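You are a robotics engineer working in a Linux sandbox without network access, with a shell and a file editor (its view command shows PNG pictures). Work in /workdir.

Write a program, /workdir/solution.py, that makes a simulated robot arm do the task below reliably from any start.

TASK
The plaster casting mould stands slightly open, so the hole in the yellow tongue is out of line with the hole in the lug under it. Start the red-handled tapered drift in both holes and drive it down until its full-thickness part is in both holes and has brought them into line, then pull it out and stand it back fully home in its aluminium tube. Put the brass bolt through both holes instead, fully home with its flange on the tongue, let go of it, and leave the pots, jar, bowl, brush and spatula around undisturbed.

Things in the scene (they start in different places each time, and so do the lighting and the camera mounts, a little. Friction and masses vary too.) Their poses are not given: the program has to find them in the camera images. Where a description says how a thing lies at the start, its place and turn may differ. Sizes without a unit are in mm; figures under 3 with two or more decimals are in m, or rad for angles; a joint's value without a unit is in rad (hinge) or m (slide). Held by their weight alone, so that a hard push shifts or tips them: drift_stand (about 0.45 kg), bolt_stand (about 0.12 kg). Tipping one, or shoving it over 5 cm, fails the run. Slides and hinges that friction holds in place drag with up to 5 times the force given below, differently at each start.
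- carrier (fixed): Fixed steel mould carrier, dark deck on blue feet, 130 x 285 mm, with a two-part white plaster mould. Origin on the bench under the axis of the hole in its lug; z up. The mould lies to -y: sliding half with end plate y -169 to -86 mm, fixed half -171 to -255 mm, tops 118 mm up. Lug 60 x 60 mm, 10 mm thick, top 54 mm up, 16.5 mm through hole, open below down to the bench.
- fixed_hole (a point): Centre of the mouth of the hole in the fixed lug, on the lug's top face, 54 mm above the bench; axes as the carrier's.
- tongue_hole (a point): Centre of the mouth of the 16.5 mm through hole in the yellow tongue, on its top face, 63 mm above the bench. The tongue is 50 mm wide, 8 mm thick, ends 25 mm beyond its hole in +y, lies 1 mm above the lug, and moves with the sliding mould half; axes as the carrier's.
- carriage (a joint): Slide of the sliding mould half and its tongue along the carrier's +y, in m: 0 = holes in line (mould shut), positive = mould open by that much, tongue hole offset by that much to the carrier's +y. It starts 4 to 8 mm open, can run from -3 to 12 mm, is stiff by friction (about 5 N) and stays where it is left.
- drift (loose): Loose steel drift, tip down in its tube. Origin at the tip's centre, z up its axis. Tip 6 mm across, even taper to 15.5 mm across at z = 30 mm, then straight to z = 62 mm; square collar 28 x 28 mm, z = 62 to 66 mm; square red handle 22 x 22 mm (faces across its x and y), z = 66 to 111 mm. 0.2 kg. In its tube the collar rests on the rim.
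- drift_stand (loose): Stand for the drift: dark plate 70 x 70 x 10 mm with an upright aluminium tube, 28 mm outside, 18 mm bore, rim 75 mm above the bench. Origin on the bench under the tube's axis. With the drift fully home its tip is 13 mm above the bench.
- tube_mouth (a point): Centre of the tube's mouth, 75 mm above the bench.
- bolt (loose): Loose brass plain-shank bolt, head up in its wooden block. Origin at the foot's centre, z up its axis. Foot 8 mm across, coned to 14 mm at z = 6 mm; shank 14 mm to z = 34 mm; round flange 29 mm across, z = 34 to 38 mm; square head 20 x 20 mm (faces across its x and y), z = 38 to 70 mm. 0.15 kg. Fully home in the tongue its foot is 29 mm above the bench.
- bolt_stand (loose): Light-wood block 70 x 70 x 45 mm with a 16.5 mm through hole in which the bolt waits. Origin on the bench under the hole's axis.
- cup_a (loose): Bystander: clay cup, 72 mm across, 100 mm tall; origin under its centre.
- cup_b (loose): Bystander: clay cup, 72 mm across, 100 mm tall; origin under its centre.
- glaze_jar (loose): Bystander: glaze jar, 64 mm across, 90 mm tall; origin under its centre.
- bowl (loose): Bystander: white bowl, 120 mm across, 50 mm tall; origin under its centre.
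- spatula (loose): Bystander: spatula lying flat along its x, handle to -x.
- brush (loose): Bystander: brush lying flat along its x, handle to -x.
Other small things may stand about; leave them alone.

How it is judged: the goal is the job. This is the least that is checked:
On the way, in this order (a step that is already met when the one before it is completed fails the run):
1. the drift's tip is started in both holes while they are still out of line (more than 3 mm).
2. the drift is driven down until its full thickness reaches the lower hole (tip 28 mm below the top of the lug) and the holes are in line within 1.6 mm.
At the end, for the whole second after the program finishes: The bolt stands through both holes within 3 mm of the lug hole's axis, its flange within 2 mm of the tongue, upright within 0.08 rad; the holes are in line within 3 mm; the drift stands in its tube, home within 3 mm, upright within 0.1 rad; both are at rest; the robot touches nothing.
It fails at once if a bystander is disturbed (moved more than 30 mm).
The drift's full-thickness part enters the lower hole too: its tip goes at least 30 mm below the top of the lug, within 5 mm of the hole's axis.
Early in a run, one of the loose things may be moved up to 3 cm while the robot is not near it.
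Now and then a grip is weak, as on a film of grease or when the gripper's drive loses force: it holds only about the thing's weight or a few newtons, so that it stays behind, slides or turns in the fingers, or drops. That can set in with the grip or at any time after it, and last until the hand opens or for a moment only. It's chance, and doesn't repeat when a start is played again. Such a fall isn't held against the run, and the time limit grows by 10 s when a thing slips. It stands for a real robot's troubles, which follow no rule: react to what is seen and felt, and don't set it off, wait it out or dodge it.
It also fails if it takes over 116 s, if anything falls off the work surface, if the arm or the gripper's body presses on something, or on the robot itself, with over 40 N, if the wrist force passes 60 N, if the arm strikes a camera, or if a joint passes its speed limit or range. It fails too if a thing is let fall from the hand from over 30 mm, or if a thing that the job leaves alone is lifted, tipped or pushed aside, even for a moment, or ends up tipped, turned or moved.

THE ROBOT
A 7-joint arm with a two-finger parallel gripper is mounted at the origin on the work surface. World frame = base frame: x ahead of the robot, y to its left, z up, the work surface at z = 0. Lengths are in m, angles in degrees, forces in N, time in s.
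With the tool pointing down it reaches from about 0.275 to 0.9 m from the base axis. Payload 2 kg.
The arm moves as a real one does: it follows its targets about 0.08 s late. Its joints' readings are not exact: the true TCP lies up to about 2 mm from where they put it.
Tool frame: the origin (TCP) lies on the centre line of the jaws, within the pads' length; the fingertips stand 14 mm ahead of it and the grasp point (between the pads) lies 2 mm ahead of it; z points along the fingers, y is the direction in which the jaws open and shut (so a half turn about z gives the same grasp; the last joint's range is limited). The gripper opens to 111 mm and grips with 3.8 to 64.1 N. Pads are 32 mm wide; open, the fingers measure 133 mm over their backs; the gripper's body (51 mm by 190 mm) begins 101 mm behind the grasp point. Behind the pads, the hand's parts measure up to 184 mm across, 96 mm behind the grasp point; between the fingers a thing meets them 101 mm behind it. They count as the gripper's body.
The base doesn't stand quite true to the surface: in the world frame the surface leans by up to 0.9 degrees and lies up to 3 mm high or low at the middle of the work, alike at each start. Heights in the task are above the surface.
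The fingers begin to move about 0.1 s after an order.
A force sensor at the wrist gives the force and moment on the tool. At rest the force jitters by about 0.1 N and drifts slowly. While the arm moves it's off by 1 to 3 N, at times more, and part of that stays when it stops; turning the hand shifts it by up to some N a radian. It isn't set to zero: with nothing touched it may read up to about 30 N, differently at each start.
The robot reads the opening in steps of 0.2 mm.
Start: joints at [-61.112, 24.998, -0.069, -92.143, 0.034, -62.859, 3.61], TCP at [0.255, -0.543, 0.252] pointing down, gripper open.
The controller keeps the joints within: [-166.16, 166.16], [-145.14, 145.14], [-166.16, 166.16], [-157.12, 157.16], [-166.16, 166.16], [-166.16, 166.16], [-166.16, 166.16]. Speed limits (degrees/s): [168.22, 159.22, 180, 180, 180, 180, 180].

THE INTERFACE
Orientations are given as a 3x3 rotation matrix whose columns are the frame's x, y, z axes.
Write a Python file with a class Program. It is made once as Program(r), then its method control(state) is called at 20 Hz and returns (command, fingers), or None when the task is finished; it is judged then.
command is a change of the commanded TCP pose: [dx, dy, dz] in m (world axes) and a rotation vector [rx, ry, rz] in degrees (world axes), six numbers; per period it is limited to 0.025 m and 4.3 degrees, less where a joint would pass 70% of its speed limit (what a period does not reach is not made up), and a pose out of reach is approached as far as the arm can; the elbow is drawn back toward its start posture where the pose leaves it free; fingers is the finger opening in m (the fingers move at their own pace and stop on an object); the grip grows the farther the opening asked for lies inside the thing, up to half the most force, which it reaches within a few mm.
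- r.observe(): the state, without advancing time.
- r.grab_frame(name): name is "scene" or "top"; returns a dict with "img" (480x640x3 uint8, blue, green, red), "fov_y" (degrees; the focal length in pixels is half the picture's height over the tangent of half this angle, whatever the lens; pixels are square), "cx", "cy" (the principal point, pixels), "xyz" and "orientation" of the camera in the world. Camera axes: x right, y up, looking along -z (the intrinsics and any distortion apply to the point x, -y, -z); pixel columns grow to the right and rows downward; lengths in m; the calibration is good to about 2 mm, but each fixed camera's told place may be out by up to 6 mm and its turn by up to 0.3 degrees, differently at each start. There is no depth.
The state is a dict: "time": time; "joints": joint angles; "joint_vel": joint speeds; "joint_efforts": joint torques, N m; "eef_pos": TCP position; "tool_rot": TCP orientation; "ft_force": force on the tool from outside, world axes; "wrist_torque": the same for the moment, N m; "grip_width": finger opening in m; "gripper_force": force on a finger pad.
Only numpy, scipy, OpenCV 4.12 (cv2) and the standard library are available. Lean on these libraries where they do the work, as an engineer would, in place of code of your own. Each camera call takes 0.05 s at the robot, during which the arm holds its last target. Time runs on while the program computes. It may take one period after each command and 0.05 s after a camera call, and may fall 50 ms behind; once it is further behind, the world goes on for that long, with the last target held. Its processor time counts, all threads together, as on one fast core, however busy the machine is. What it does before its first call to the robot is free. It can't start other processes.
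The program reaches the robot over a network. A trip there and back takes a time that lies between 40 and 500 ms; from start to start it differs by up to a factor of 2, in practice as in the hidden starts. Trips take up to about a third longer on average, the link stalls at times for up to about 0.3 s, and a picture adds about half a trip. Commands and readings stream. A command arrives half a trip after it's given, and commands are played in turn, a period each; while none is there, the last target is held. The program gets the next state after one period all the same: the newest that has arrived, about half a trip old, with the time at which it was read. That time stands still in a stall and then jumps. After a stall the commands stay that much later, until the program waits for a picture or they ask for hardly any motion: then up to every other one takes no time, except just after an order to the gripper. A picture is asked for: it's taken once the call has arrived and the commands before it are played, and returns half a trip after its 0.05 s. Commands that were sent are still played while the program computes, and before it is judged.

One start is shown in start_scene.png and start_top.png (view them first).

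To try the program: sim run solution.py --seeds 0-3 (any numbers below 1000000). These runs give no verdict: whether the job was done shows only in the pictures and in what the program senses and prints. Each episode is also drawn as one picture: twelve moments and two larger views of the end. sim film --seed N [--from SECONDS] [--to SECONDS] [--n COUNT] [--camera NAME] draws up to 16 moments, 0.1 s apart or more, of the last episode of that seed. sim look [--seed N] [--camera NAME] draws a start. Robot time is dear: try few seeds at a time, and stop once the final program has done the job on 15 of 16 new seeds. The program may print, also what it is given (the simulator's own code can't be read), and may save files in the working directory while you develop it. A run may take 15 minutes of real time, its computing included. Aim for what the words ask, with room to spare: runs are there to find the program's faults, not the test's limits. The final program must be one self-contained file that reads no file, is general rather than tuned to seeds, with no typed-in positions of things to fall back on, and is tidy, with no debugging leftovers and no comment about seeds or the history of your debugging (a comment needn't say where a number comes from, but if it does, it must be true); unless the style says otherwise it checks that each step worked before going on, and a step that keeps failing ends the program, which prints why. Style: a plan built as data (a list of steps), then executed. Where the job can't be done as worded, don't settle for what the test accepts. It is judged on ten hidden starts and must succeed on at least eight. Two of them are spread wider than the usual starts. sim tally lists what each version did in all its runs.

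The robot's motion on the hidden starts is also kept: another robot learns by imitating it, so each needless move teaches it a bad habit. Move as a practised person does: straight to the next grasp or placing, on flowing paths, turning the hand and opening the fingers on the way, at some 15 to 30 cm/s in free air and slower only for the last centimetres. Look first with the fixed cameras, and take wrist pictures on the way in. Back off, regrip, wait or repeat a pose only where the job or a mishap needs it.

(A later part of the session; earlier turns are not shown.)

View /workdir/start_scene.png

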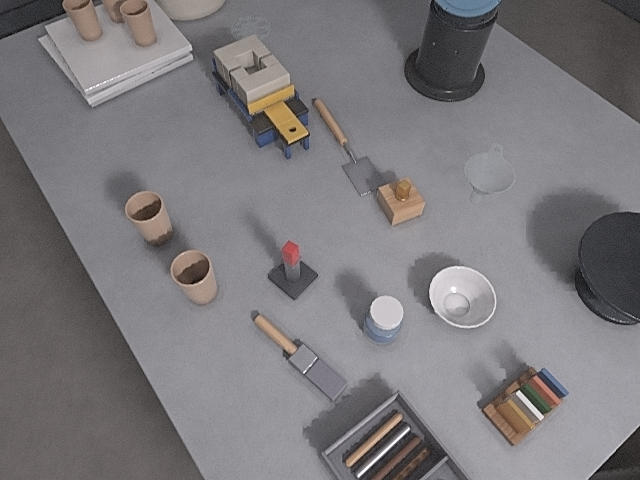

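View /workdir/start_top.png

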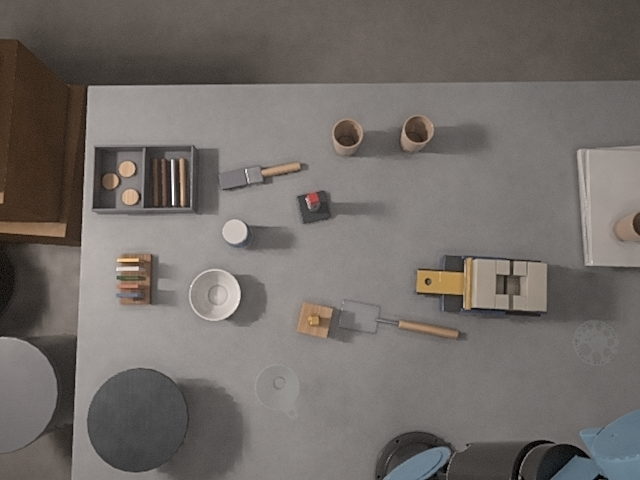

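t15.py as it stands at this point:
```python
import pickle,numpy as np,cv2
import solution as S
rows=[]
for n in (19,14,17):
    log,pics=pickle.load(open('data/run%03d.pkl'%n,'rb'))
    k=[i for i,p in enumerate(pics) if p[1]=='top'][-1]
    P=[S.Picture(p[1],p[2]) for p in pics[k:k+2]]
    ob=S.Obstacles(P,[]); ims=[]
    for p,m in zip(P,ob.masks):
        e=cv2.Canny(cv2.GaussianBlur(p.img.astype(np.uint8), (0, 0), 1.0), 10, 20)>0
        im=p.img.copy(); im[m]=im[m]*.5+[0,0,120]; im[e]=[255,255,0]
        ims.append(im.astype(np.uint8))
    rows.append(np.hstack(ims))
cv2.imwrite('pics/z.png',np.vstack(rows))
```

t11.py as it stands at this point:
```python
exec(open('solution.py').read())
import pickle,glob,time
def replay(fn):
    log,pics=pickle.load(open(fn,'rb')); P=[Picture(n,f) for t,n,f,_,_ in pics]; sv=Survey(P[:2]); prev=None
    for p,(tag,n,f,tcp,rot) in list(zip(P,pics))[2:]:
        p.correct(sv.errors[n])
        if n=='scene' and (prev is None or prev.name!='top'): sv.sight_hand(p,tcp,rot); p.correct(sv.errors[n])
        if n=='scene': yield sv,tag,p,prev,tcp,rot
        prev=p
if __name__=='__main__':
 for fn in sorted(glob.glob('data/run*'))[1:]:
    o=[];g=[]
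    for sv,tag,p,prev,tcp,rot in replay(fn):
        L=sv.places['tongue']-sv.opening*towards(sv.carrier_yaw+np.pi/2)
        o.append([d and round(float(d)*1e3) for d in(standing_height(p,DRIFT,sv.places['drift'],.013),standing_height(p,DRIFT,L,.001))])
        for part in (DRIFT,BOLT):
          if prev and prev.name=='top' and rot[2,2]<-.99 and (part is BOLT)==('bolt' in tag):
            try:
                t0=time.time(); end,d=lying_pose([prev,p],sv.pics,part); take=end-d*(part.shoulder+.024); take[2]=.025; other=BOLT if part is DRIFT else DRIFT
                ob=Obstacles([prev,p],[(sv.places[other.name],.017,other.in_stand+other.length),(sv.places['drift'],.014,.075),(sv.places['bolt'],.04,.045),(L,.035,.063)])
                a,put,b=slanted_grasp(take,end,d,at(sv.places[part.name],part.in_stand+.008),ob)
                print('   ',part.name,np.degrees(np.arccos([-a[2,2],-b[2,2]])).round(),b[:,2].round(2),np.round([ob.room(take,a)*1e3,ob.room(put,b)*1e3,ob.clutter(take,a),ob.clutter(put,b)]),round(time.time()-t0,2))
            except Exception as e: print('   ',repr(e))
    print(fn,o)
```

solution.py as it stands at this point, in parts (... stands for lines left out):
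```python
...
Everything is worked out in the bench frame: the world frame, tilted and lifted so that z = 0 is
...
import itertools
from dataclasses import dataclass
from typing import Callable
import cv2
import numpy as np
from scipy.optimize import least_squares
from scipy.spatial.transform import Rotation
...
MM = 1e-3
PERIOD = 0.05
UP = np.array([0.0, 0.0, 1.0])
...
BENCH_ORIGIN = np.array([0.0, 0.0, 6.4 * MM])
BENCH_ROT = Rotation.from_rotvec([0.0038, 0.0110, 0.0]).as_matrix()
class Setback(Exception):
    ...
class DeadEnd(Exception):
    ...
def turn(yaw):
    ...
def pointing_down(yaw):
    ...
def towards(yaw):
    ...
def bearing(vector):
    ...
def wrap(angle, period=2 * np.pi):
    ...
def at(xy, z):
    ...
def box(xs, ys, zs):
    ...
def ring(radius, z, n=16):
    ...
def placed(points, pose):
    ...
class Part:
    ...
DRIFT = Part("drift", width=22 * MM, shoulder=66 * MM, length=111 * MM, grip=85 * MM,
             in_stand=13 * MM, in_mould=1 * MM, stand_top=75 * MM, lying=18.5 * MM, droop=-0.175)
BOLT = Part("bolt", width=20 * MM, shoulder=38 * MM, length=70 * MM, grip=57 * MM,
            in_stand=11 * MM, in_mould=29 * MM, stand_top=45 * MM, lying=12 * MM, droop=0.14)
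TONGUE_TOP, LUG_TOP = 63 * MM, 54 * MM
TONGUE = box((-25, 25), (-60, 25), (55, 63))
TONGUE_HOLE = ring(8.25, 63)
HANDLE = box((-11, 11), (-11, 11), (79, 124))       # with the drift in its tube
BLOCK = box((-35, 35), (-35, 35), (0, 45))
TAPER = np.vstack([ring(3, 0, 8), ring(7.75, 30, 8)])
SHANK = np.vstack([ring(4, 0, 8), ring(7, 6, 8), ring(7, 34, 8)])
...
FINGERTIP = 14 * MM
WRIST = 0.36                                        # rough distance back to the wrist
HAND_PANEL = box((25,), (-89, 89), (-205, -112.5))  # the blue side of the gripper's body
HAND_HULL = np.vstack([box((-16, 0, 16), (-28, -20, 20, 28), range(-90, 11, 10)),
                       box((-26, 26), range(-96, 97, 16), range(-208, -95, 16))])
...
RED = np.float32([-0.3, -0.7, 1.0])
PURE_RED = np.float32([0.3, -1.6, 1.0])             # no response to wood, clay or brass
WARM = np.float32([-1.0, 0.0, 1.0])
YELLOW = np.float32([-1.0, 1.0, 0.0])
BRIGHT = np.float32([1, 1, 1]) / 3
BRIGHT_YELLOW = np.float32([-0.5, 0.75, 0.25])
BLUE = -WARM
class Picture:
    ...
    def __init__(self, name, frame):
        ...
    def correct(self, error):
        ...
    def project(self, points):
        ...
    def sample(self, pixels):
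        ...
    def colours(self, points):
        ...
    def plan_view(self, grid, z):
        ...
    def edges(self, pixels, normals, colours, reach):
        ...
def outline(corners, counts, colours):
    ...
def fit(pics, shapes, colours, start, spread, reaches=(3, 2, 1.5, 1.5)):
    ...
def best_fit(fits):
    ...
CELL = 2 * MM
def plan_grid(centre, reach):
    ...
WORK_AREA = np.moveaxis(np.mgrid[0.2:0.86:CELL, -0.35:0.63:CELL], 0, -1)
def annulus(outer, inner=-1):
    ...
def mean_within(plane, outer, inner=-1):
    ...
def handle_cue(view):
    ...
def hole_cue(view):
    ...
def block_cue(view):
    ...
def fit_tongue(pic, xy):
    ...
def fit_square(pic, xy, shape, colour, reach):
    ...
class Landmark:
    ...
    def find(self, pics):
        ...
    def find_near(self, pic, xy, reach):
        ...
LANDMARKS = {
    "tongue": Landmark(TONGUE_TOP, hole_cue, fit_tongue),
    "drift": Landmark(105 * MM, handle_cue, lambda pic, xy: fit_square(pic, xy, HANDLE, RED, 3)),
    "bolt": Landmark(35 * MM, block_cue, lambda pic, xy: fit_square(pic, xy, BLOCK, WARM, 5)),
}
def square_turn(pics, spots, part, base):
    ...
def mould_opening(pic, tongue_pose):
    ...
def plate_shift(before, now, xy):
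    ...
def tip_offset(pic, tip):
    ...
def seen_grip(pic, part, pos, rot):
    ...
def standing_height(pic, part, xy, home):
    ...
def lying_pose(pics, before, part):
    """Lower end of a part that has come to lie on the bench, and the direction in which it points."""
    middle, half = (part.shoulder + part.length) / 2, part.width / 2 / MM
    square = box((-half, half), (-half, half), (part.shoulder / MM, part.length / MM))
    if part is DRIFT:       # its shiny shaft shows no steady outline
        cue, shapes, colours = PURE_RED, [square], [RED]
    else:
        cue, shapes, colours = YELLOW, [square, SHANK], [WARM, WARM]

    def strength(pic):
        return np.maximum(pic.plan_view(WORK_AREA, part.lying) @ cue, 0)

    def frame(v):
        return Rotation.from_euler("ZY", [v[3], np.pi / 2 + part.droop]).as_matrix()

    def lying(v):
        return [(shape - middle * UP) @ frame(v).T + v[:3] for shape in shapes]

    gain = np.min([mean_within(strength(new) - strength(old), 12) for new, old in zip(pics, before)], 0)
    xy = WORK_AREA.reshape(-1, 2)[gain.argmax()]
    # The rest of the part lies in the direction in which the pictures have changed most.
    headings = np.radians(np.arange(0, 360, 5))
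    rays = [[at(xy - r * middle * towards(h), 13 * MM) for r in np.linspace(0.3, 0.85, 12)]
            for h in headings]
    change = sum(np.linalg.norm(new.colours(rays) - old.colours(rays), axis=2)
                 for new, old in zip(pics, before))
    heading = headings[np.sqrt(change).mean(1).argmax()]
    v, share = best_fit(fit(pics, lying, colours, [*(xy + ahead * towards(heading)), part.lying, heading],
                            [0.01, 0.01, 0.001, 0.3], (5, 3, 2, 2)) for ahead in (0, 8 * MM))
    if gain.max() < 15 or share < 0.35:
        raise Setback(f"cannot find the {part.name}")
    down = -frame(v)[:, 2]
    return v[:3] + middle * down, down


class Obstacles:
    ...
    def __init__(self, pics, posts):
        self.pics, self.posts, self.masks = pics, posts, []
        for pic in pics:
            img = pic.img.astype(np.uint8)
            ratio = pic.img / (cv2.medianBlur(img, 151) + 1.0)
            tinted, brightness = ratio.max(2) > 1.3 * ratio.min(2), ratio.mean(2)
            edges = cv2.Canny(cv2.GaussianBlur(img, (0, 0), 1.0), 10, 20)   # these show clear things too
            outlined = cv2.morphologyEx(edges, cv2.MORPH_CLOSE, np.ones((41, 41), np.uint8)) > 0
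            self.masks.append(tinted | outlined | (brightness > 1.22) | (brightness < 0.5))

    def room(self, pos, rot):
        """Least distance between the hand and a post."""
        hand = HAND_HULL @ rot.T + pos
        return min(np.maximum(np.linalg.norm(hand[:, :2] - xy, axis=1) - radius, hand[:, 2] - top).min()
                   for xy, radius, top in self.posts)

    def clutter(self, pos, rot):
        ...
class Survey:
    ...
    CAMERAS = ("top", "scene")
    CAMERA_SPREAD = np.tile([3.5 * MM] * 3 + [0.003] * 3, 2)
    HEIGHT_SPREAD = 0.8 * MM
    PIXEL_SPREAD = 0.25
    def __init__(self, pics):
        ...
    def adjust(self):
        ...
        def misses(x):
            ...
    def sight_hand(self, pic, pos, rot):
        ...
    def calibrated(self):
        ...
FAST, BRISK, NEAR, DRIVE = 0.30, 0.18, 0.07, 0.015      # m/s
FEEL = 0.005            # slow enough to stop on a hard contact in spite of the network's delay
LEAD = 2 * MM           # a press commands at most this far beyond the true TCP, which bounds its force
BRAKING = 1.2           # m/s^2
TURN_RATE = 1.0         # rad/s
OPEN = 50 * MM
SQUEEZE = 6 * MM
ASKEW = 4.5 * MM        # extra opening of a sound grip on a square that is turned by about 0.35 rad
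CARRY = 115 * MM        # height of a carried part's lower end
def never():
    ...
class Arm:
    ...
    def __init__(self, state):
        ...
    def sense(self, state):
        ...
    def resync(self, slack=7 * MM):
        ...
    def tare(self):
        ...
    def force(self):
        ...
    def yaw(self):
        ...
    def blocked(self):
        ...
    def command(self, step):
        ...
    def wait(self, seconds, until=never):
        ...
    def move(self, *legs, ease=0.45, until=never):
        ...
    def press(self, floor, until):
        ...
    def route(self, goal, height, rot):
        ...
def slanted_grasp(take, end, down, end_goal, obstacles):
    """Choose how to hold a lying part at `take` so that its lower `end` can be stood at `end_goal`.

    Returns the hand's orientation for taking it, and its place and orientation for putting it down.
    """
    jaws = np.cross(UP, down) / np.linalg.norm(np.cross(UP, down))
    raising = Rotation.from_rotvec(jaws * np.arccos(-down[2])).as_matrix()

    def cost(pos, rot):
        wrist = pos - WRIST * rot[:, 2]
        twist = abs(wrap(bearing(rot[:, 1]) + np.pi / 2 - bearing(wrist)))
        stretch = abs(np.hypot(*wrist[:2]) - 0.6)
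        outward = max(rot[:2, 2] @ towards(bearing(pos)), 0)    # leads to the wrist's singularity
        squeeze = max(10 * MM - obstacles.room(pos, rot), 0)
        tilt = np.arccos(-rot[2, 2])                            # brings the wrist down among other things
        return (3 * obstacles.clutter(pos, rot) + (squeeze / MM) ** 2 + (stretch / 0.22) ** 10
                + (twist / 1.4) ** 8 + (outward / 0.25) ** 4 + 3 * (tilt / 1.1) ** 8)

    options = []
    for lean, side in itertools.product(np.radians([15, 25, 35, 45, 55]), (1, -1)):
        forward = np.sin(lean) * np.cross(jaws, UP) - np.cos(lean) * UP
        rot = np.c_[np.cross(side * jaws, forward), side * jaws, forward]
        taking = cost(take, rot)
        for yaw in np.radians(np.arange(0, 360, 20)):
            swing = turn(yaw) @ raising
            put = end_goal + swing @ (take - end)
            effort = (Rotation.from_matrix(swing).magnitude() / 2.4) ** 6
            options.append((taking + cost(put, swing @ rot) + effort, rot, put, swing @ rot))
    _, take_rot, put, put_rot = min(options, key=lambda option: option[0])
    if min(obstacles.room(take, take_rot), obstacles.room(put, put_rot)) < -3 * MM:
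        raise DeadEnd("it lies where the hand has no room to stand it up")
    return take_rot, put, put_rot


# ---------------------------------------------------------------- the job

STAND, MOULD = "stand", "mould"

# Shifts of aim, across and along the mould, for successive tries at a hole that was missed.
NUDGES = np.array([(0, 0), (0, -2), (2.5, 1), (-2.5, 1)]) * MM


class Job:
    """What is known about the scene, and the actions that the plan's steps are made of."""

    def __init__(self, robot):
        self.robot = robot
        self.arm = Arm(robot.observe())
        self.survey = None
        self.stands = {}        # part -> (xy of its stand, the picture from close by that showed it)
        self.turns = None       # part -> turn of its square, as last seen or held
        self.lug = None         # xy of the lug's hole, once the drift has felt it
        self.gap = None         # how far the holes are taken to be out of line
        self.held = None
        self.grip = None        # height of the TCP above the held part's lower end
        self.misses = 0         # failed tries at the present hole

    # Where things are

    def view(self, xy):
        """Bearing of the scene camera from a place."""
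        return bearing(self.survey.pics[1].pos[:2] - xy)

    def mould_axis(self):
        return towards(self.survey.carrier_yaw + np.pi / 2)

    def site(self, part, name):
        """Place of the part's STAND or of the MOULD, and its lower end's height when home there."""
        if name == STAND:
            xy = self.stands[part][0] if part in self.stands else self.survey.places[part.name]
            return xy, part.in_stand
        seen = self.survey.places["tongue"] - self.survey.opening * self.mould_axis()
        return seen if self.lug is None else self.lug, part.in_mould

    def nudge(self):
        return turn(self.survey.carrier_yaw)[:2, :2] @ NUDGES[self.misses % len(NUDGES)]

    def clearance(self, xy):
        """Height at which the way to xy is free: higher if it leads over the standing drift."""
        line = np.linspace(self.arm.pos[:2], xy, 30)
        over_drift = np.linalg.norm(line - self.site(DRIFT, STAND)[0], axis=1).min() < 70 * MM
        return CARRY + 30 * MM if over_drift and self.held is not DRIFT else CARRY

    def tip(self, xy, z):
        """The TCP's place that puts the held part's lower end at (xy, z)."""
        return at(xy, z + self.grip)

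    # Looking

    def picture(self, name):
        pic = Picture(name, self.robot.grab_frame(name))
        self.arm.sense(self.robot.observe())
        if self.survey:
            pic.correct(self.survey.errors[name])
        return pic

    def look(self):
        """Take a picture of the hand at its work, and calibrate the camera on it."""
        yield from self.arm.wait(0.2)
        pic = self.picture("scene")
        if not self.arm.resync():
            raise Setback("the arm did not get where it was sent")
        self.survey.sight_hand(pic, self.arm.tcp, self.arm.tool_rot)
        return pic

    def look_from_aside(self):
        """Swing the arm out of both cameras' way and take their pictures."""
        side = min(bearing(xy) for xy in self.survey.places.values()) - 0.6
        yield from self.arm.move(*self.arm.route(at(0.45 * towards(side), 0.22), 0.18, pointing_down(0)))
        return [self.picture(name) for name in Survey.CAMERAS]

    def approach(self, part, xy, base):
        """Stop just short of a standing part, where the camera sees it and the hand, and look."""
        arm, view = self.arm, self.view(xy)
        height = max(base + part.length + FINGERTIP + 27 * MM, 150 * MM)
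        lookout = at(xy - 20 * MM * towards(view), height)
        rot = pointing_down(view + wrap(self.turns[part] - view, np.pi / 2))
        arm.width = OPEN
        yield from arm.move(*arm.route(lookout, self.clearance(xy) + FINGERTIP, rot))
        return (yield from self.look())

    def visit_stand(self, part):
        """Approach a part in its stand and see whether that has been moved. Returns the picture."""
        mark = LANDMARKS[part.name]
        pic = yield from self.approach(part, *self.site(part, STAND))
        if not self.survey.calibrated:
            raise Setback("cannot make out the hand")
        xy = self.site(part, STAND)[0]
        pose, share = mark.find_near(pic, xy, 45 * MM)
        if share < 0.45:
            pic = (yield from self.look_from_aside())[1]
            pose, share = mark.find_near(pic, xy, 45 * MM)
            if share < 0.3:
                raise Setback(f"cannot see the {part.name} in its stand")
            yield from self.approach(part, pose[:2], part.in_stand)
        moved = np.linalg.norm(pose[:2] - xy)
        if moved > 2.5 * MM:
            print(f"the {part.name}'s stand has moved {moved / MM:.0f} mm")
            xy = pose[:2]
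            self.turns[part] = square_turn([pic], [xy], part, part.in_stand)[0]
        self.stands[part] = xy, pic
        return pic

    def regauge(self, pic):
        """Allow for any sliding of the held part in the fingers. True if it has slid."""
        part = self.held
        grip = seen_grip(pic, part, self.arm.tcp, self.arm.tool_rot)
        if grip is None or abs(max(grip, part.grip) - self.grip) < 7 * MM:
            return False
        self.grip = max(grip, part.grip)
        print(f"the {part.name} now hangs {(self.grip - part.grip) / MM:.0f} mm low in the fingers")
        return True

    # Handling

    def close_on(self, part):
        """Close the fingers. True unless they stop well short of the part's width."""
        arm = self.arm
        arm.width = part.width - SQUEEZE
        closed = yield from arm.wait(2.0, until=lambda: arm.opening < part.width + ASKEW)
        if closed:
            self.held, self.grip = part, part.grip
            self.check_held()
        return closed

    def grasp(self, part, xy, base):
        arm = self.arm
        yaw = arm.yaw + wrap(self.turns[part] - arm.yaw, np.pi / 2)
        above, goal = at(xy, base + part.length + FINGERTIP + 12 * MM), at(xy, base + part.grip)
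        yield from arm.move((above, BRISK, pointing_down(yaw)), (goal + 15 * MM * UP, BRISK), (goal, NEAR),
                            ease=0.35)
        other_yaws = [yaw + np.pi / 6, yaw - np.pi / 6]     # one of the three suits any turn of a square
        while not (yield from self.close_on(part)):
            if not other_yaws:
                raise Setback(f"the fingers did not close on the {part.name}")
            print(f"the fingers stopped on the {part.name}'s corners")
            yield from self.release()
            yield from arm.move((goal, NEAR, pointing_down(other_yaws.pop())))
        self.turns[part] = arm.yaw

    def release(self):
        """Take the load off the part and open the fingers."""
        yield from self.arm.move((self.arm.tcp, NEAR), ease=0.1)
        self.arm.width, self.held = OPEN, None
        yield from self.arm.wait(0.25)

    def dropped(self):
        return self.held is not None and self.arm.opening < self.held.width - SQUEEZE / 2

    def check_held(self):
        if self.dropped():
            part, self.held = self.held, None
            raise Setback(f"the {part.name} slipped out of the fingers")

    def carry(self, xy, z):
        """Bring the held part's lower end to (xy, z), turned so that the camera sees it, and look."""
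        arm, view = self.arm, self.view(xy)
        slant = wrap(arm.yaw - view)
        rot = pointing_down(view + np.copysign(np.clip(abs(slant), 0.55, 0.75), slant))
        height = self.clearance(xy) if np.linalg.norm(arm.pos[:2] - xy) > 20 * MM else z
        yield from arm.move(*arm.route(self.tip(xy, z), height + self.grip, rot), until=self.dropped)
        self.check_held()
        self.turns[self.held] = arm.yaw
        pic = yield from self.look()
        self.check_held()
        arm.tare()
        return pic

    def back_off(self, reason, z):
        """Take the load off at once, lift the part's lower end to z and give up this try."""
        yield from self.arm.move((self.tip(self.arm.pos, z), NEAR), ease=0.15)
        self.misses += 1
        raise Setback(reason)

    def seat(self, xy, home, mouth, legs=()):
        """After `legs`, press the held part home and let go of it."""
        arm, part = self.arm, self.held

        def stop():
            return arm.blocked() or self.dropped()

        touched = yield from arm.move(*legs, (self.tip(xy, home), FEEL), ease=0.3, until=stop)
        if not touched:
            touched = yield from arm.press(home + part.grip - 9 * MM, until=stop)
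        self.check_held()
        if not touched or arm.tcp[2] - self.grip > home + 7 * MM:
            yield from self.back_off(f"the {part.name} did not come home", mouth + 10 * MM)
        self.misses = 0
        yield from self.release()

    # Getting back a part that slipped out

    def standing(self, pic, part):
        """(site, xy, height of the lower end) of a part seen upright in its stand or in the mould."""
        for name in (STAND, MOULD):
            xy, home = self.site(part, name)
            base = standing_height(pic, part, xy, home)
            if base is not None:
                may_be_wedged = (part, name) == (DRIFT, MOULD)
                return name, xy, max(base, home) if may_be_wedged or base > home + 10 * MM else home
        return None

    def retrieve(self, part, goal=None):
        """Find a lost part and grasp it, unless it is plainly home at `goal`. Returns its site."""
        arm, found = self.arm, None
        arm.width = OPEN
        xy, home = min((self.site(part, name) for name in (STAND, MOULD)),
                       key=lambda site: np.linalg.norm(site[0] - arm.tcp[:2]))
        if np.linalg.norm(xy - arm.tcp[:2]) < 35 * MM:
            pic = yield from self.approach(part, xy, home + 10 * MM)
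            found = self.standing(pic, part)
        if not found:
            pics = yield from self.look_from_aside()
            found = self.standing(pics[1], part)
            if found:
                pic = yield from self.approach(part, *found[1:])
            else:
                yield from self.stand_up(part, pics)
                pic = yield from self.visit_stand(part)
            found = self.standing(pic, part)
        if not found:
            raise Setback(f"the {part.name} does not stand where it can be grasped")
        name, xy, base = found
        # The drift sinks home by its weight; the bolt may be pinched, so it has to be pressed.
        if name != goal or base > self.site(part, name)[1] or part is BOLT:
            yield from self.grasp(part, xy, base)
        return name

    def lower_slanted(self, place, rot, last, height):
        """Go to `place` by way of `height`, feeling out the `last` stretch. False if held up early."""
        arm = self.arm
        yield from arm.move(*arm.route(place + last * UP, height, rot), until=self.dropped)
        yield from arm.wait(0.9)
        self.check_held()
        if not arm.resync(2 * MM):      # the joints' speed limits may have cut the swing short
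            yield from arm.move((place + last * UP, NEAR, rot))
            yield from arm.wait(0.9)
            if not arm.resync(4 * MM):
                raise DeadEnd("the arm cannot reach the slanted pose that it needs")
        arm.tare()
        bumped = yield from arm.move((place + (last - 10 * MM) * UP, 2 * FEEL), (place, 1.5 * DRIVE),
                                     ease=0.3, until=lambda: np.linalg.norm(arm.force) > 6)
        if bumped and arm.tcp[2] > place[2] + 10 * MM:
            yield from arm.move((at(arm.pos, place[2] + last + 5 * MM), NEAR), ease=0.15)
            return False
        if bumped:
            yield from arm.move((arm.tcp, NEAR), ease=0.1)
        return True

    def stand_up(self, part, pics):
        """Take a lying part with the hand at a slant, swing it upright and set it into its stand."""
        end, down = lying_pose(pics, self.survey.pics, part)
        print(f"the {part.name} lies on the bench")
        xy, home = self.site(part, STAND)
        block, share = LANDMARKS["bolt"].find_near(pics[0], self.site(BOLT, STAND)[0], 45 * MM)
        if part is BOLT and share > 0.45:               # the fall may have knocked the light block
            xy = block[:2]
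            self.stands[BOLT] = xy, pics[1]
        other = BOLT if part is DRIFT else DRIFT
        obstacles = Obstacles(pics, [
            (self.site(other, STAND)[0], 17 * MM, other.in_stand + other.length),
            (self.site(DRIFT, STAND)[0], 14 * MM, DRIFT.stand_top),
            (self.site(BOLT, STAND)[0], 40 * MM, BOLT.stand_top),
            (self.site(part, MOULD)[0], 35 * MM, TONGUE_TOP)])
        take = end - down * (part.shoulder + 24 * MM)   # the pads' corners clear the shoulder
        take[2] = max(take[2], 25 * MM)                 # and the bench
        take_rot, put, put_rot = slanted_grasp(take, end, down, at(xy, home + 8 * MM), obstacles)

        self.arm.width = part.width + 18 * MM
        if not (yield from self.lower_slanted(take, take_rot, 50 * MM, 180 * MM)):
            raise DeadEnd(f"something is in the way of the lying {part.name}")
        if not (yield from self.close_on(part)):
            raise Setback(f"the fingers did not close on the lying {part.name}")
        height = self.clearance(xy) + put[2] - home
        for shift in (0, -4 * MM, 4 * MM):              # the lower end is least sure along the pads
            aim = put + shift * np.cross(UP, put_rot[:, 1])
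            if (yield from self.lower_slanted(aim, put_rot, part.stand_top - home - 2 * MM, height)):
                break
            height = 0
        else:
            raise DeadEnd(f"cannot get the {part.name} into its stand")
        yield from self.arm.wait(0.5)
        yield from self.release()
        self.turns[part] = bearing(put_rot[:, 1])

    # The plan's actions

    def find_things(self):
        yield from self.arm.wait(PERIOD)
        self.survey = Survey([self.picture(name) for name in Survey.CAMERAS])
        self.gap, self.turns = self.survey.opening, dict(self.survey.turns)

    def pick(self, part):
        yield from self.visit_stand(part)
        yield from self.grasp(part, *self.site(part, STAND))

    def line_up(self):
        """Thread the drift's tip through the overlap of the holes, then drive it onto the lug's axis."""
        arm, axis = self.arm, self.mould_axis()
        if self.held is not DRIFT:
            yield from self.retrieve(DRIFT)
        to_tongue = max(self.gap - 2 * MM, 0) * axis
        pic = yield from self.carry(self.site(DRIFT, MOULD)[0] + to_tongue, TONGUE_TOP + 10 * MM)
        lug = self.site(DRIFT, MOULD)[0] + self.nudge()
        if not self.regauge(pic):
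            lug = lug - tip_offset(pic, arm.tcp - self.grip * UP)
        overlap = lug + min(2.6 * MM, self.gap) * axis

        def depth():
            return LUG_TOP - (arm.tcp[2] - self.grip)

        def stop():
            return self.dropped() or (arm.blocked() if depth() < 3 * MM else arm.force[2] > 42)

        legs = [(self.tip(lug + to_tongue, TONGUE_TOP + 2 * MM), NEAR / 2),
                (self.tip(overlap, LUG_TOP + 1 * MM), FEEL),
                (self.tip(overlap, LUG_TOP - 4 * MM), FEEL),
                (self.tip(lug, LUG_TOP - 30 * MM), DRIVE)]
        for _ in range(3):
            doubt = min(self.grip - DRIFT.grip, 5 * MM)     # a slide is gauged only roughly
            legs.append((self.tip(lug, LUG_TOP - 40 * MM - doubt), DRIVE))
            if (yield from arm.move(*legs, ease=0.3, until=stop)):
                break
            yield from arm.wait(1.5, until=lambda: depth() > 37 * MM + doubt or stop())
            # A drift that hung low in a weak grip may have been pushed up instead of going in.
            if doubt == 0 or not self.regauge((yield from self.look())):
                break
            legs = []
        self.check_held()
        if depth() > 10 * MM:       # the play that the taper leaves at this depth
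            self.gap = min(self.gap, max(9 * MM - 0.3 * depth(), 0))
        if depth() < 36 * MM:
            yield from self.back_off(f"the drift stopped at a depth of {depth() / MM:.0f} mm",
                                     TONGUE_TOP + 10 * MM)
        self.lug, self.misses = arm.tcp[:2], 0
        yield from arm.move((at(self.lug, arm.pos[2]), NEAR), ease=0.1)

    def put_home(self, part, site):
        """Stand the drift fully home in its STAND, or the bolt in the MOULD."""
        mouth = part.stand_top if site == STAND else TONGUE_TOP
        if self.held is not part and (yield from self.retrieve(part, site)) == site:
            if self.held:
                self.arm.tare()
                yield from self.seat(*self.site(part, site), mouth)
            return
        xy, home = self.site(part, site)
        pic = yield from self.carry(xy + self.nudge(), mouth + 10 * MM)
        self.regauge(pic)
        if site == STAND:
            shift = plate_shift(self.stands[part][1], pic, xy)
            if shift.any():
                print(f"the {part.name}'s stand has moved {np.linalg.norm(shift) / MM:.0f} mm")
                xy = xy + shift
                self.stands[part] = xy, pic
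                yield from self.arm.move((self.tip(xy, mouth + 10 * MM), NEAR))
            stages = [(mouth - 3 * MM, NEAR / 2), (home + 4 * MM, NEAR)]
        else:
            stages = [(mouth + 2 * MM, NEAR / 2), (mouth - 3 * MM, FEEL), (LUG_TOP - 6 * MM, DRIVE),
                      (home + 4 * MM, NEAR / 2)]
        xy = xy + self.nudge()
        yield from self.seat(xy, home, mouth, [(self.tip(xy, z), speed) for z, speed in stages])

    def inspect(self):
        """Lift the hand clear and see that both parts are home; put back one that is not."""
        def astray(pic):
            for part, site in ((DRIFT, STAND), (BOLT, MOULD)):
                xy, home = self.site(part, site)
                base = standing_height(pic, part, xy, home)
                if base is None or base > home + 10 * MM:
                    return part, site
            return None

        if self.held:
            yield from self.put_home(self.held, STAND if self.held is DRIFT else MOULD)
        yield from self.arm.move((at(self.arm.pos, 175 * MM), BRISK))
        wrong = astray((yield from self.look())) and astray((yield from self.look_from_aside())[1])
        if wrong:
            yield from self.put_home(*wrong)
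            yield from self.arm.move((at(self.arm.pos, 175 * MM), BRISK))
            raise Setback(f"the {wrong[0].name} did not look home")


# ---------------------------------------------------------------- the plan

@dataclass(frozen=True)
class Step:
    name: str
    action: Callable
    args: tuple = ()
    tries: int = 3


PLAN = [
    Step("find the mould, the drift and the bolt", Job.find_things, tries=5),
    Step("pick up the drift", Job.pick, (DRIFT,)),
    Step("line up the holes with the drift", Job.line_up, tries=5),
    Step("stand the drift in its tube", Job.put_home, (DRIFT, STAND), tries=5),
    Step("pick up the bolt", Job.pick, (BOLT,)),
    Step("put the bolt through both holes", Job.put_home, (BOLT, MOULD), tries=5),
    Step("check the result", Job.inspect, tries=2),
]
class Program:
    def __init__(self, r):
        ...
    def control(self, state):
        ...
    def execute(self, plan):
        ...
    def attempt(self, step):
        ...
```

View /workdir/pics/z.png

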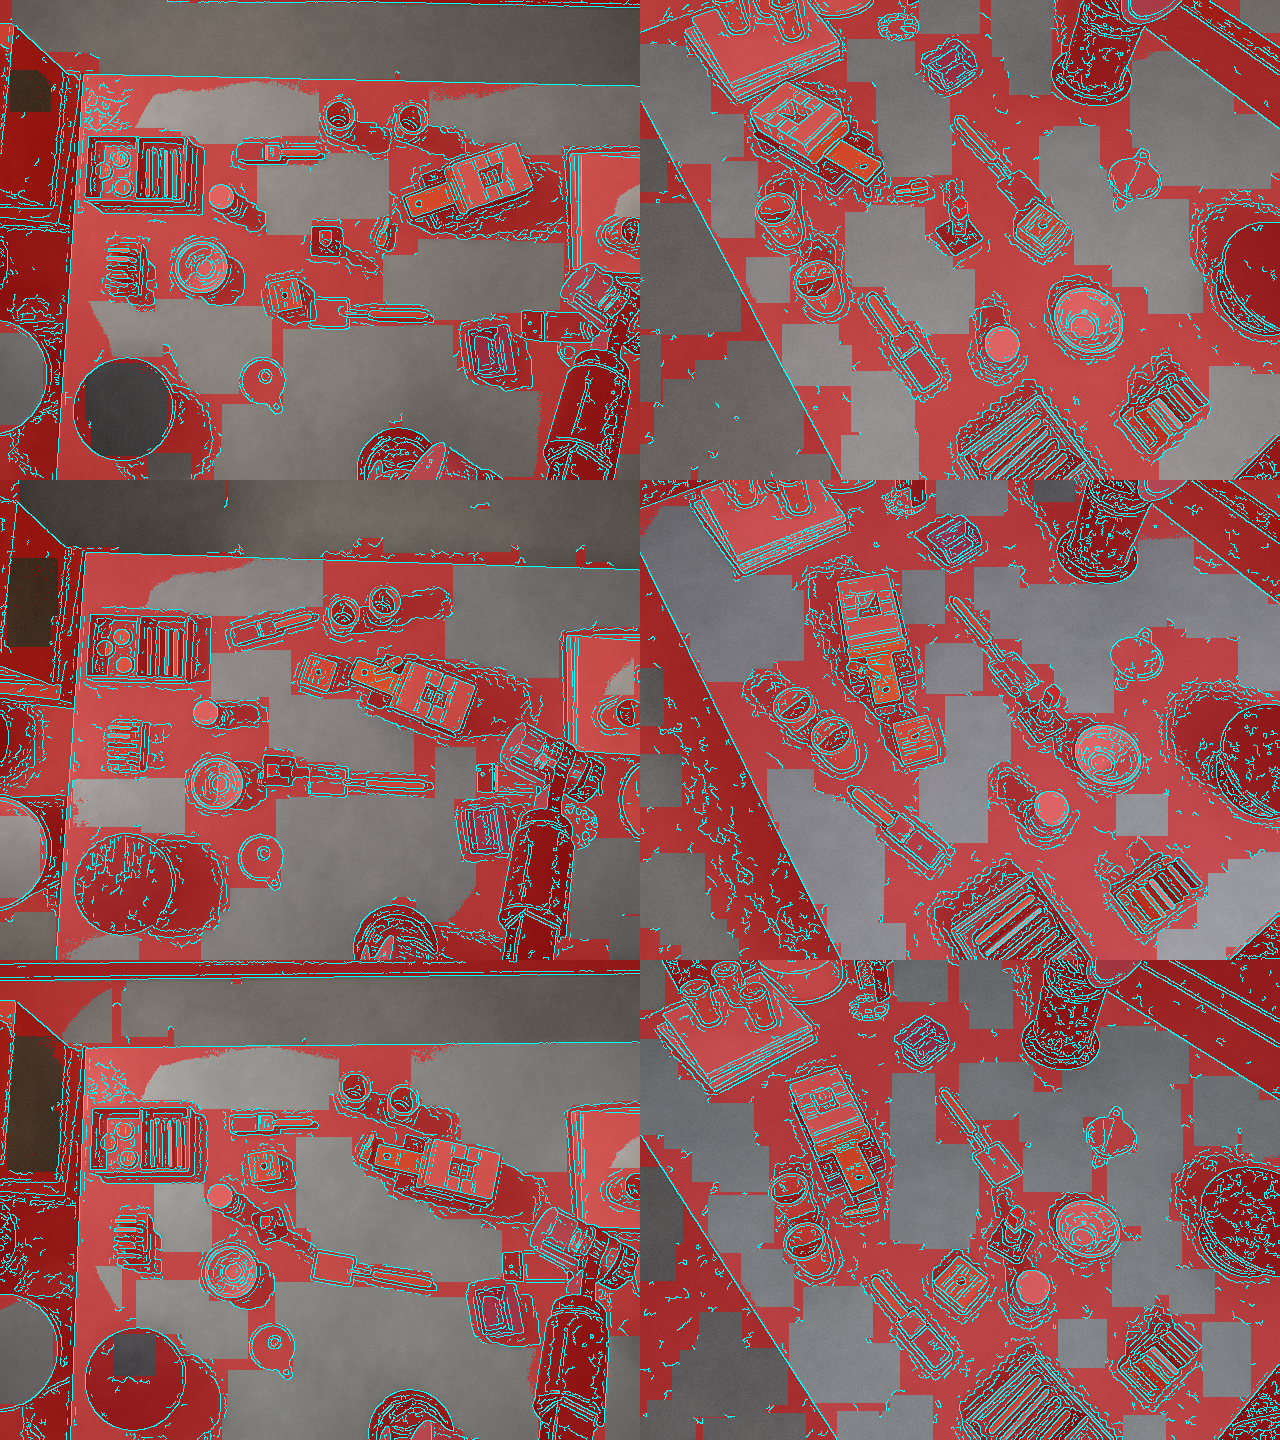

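```bash
cd /workdir && python3 - <<'E'
s=open('solution.py').read()
a=s.index("            edges = cv2.Canny("); b=s.index("    def room(self")
s=s[:a]+'''            mask = (tinted | (brightness > 1.22) | (brightness < 0.5)).astype(np.uint8)
            edges = cv2.Canny(cv2.GaussianBlur(img, (0, 0), 1.0), 12, 36)   # clear things show only as edges
            for line in cv2.findContours(edges, cv2.RETR_LIST, cv2.CHAIN_APPROX_SIMPLE)[0]:
                if cv2.minEnclosingCircle(line)[1] < 45:
                    cv2.fillConvexPoly(mask, cv2.convexHull(line), 1)
            self.masks.append(mask > 0)

'''+s[b:]
open('solution.py','w').write(s)
E
sed -i 's/10, 20)>0/12, 36)>0/' t15.py; python3 t15.py; awk 'length>110' solution.py; sed -i 's/\[1:\]:/[4:]:/' t11.py; python3 t11.py 2>&1 | grep -v "cannot find" | cut -c1-130
```

View /workdir/pics/z.png

```text
    drift [25. 55.] [-0.11  0.81 -0.57] [45. 18.  1.  0.] 0.29
data/run004.pkl [[13, None], [None, None], [None, None], [None, None]]
    bolt [35. 63.] [-0.86  0.25 -0.45] [25. 14. 10.  0.] 0.26
data/run005.pkl [[13, None], [None, None], [None, None], [11, None], [11, None], [10, None]]
    drift [35. 45.] [-0.14  0.69 -0.71] [29. 19. 24.  2.] 0.24
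    drift [25. 55.] [ 0.19 -0.8  -0.57] [38. 18. 16.  0.] 0.24
    drift [25. 55.] [ 0.19 -0.8  -0.57] [38. 18. 16.  0.] 0.24
    drift [15. 65.] [-0.04  0.91 -0.42] [135.  18.  32.   0.] 0.23
    drift [15. 65.] [-0.04  0.91 -0.42] [135.  18.  37.   0.] 0.23
    drift [25. 55.] [-0.01  0.82 -0.57] [71. 18.  5.  3.] 0.24
    drift [25. 55.] [ 0.29 -0.77 -0.57] [71. 18.  8.  0.] 0.26
data/run006.pkl [[12, None], [None, None], [None, None], [None, None], [None, None], [None, None], [None, None], [None, None], [No
    bolt [15. 83.] [ 0.82 -0.55 -0.12] [ 3. 17.  1.  7.] 0.26
    bolt [25. 73.] [-0.48  0.83 -0.29] [58. 16.  8.  0.] 0.26
data/run007.pkl [[13, None], [14, None], [None, None], [None, None], [11, None], [10, None], [10, None], [11, None], [11, None], [
    drift [15. 65.] [-0.02  0.91 -0.42] [ 8. 18. 41.  6.] 0.24
data/run008.pkl [[12, None], [None, None], [None, None], [None, None]]
    drift [15. 65.] [ 0.76 -0.49 -0.42] [-1. 18. 16.  1.] 0.24
data/run009.pkl [[13, None], [None, None], [None, None], [None, None], [12, None], [None, None]]
    drift [25. 55.] [ 0.42 -0.7  -0.57] [126.  18.  39.   1.] 0.24
data/run010.pkl [[14, None], [None, None], [None, None], [15, None], [None, None]]
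data/run011.pkl [[10, None], [None, None], [None, 15], [None, -1], [None, -1], [None, -1], [None, -1], [None, -1], [None, -1], [No
    bolt [35. 63.] [-0.79  0.42 -0.45] [24. 15.  3.  1.] 0.25
data/run012.pkl [[13, None], [None, None], [None, None], [12, None], [12, None], [12, None], [11, None]]
data/run013.pkl [[10, None], [None, None], [None, -1], [None, -1], [None, None], [12, None], [12, None], [12, None]]
data/run014.pkl [[13, None], [None, None], [None, None], [13, None], [13, None], [13, None], [13, None], [13, None], [13, None], [
data/run015.pkl [[12, None], [10, None], [10, None]]
data/run016.pkl [[12, None], [None, None], [None, -1], [None, -1], [None, None], [6, None], [6, None], [6, None]]
    DeadEnd('it lies where the hand has no room to stand it up')
data/run017.pkl [[13, None], [None, None], [None, None], [None, None], [13, None], [13, None], [13, None]]
    bolt [25. 73.] [-0.    0.96 -0.29] [31. 16.  1.  0.] 0.27
data/run018.pkl [[11, None], [None, None], [None, None], [9, None], [9, None], [10, None], [9, None], [10, None]]
    bolt [25. 73.] [ 0.53 -0.79 -0.29] [18. 16.  7.  5.] 0.26
data/run019.pkl [[11, None], [None, None], [None, None], [8, None], [9, None], [10, None], [10, None], [8, None], [9, None]]
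```

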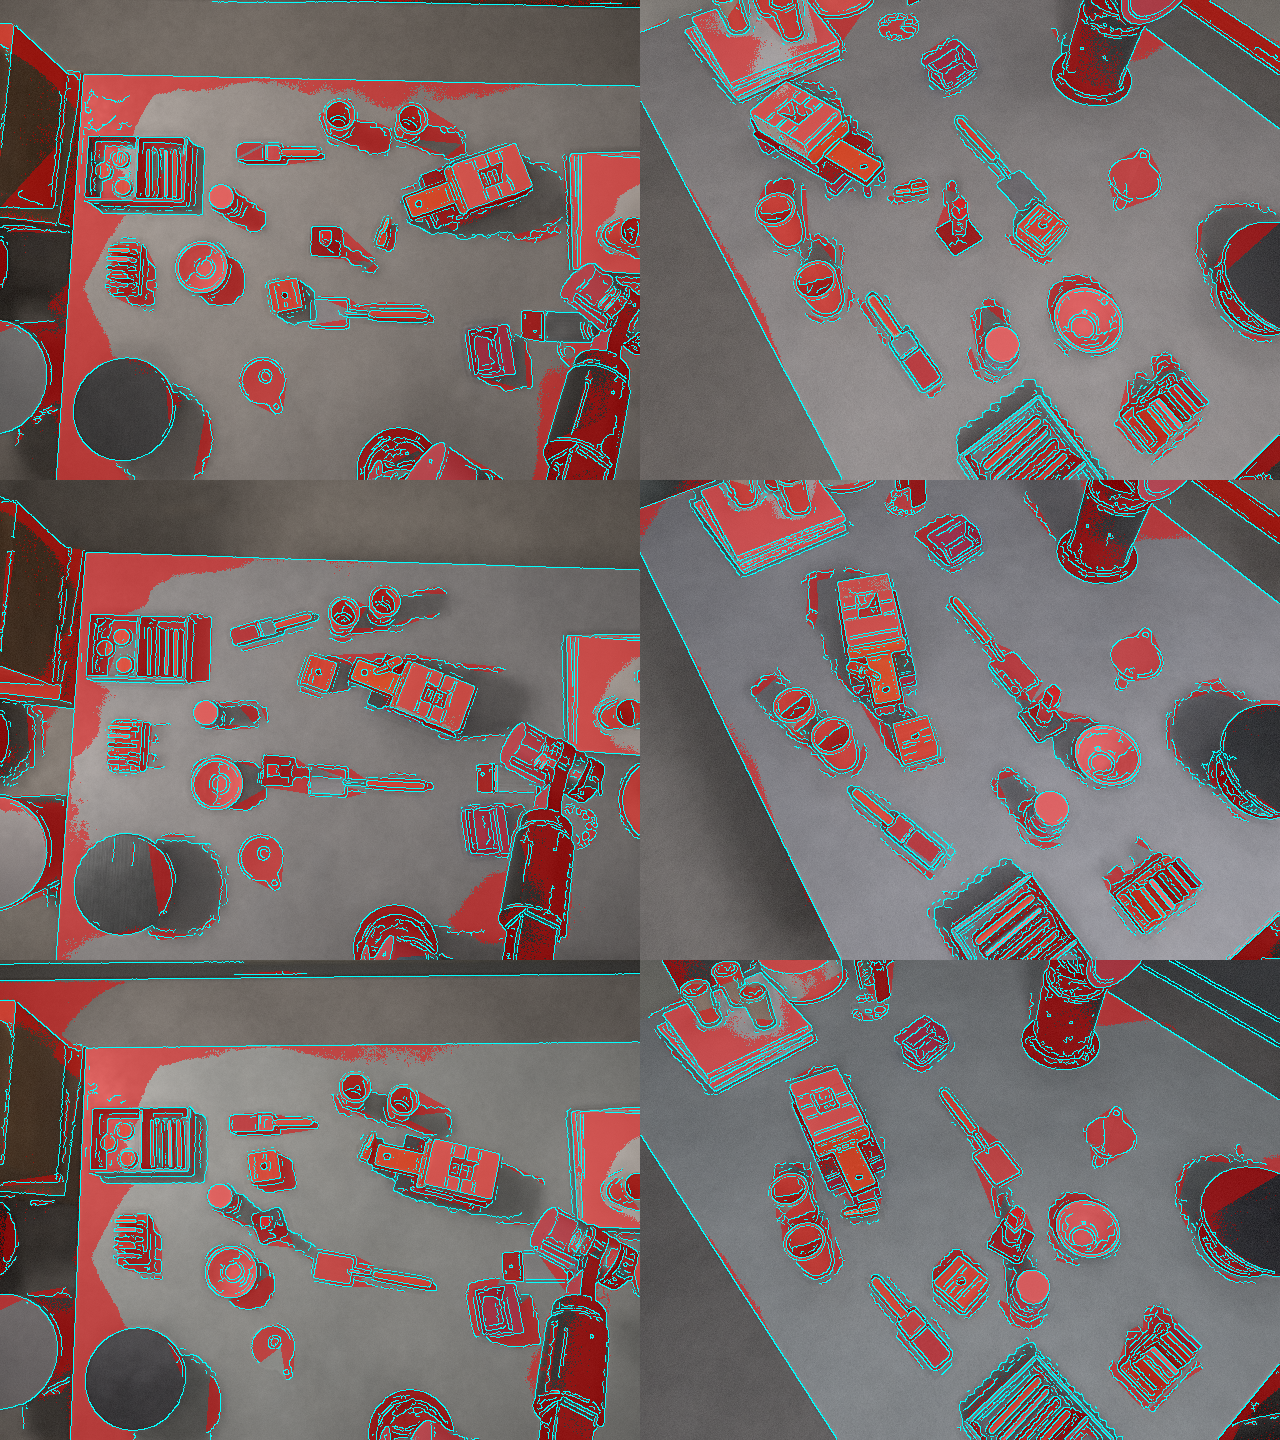

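```bash
cd /workdir && cat > t16.py <<'E'
import re
src=open('solution.py').read()
src=src.replace("    _, take_rot, put, put_rot = min(","""    for c,a,p,b in sorted(options,key=lambda o:o[0])[:8]:
        print(round(c,1),np.degrees(np.arccos([-a[2,2],-b[2,2]])).round(),b[:,2].round(2),'take',round(cost(take,a),1),obstacles.clutter(take,a),'put',round(cost(p,b),1),obstacles.clutter(p,b),'swing',round(Rotation.from_matrix(b@a.T).magnitude(),2))
    _, take_rot, put, put_rot = min(""")
t=open('t11.py').read().replace("exec(open('solution.py').read())",src).replace("[4:]:","[18:]:")
exec(t)
E
python3 t16.py | cut -c1-130
```

```text
35.4 [25. 73.] [-0.    0.96 -0.29] take 5.7 1 put 29.5 0 swing 1.74
40.7 [25. 73.] [-0.    0.96 -0.29] take 5.4 1 put 35.2 0 swing 1.74
44.3 [35. 63.] [-0.    0.89 -0.45] take 25.6 7 put 18.5 0 swing 1.74
45.1 [35. 63.] [-0.    0.89 -0.45] take 22.5 7 put 22.4 0 swing 1.74
45.8 [25. 73.] [ 0.61 -0.73 -0.29] take 5.7 1 put 36.8 9 swing 2.91
47.5 [25. 73.] [ 0.33 -0.9  -0.29] take 5.7 1 put 36.8 9 swing 3.14
51.6 [35. 63.] [ 0.3  -0.84 -0.45] take 25.6 7 put 21.0 6 swing 3.14
58.9 [35. 63.] [ 0.57 -0.68 -0.45] take 25.6 7 put 30.1 9 swing 2.91
    bolt [25. 73.] [-0.    0.96 -0.29] [31. 16.  1.  0.] 0.28
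data/run018.pkl [[11, None], [None, None], [None, None], [9, None], [9, None], [10, None], [9, None], [10, None]]
54.2 [25. 73.] [ 0.53 -0.79 -0.29] take 27.5 7 put 24.8 5 swing 2.69
64.5 [25. 73.] [-0.87 -0.39 -0.29] take 27.5 7 put 36.8 8 swing 1.81
73.8 [35. 63.] [ 0.5  -0.74 -0.45] take 53.7 10 put 18.0 5 swing 2.69
75.0 [25. 73.] [ 0.1   0.95 -0.29] take 27.5 7 put 47.1 0 swing 2.09
75.1 [15. 83.] [ 0.55 -0.82 -0.12] take 21.9 7 put 51.2 8 swing 2.69
76.1 [35. 63.] [-0.82 -0.36 -0.45] take 53.7 10 put 22.1 6 swing 1.81
85.9 [45. 53.] [-0.77  0.22 -0.6 ] take 85.0 8 put 0.8 0 swing 1.71
85.9 [45. 53.] [-0.64  0.47 -0.6 ] take 85.0 8 put 0.8 0 swing 1.74
    bolt [25. 73.] [ 0.53 -0.79 -0.29] [18. 16.  7.  5.] 0.29
data/run019.pkl [[11, None], [None, None], [None, None], [8, None], [9, None], [10, None], [10, None], [8, None], [9, None]]
```

```bash
cd /workdir && sed -i 's/return (3 \* obstacles.clutter/return (10 * obstacles.clutter/' solution.py && awk 'length>110' solution.py; python3 t11.py | tail -4 | cut -c1-100; cat solution.py hook.py > dev.py; cat >> dev.py <<'E'
INJ=[lambda s,j,a: s.startswith('put the bolt') and j.held is BOLT and np.linalg.norm(a.pos[:2]-j.site(BOLT,STAND)[0])>0.07]
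E
sim run dev.py --seeds 14; sim tally | tail -2
```

```text
    bolt [25. 73.] [-0.    0.96 -0.29] [31. 16.  1.  0.] 0.25
data/run018.pkl [[11, None], [None, None], [None, None], [9, None], [9, None], [10, None], [9, None]
    bolt [25. 73.] [ 0.1   0.95 -0.29] [18. 16.  7.  0.] 0.26
data/run019.pkl [[11, None], [None, None], [None, None], [8, None], [9, None], [10, None], [10, None
seed 14: ran (65.3 s, 0.53 s of it while the program computed)
  peaks (forces smoothed over 0.04 s; joint_speed as a share of its limit): {'wrist_N': 18.52, 'joint_speed': 0.7}
  printed:
      INJECT 0 27.1417 [0.45  0.215 0.202]
    28.6 s, put the bolt through both holes: the bolt slipped out of the fingers
    the bolt lies on the bench
    done after 63.8 s
    data/run020.pkl
seed 14 drawn, picture: /workdir/pics/film_50_14.png
1 run
version 20, dev.py: 1 runs, on seeds 14; peak wrist force 18 N, highest fall 112 mm, largest shift of a thing to be left alone 4 mm
The program as it stands hasn't run.
```

View /workdir/pics/film_50_14.png

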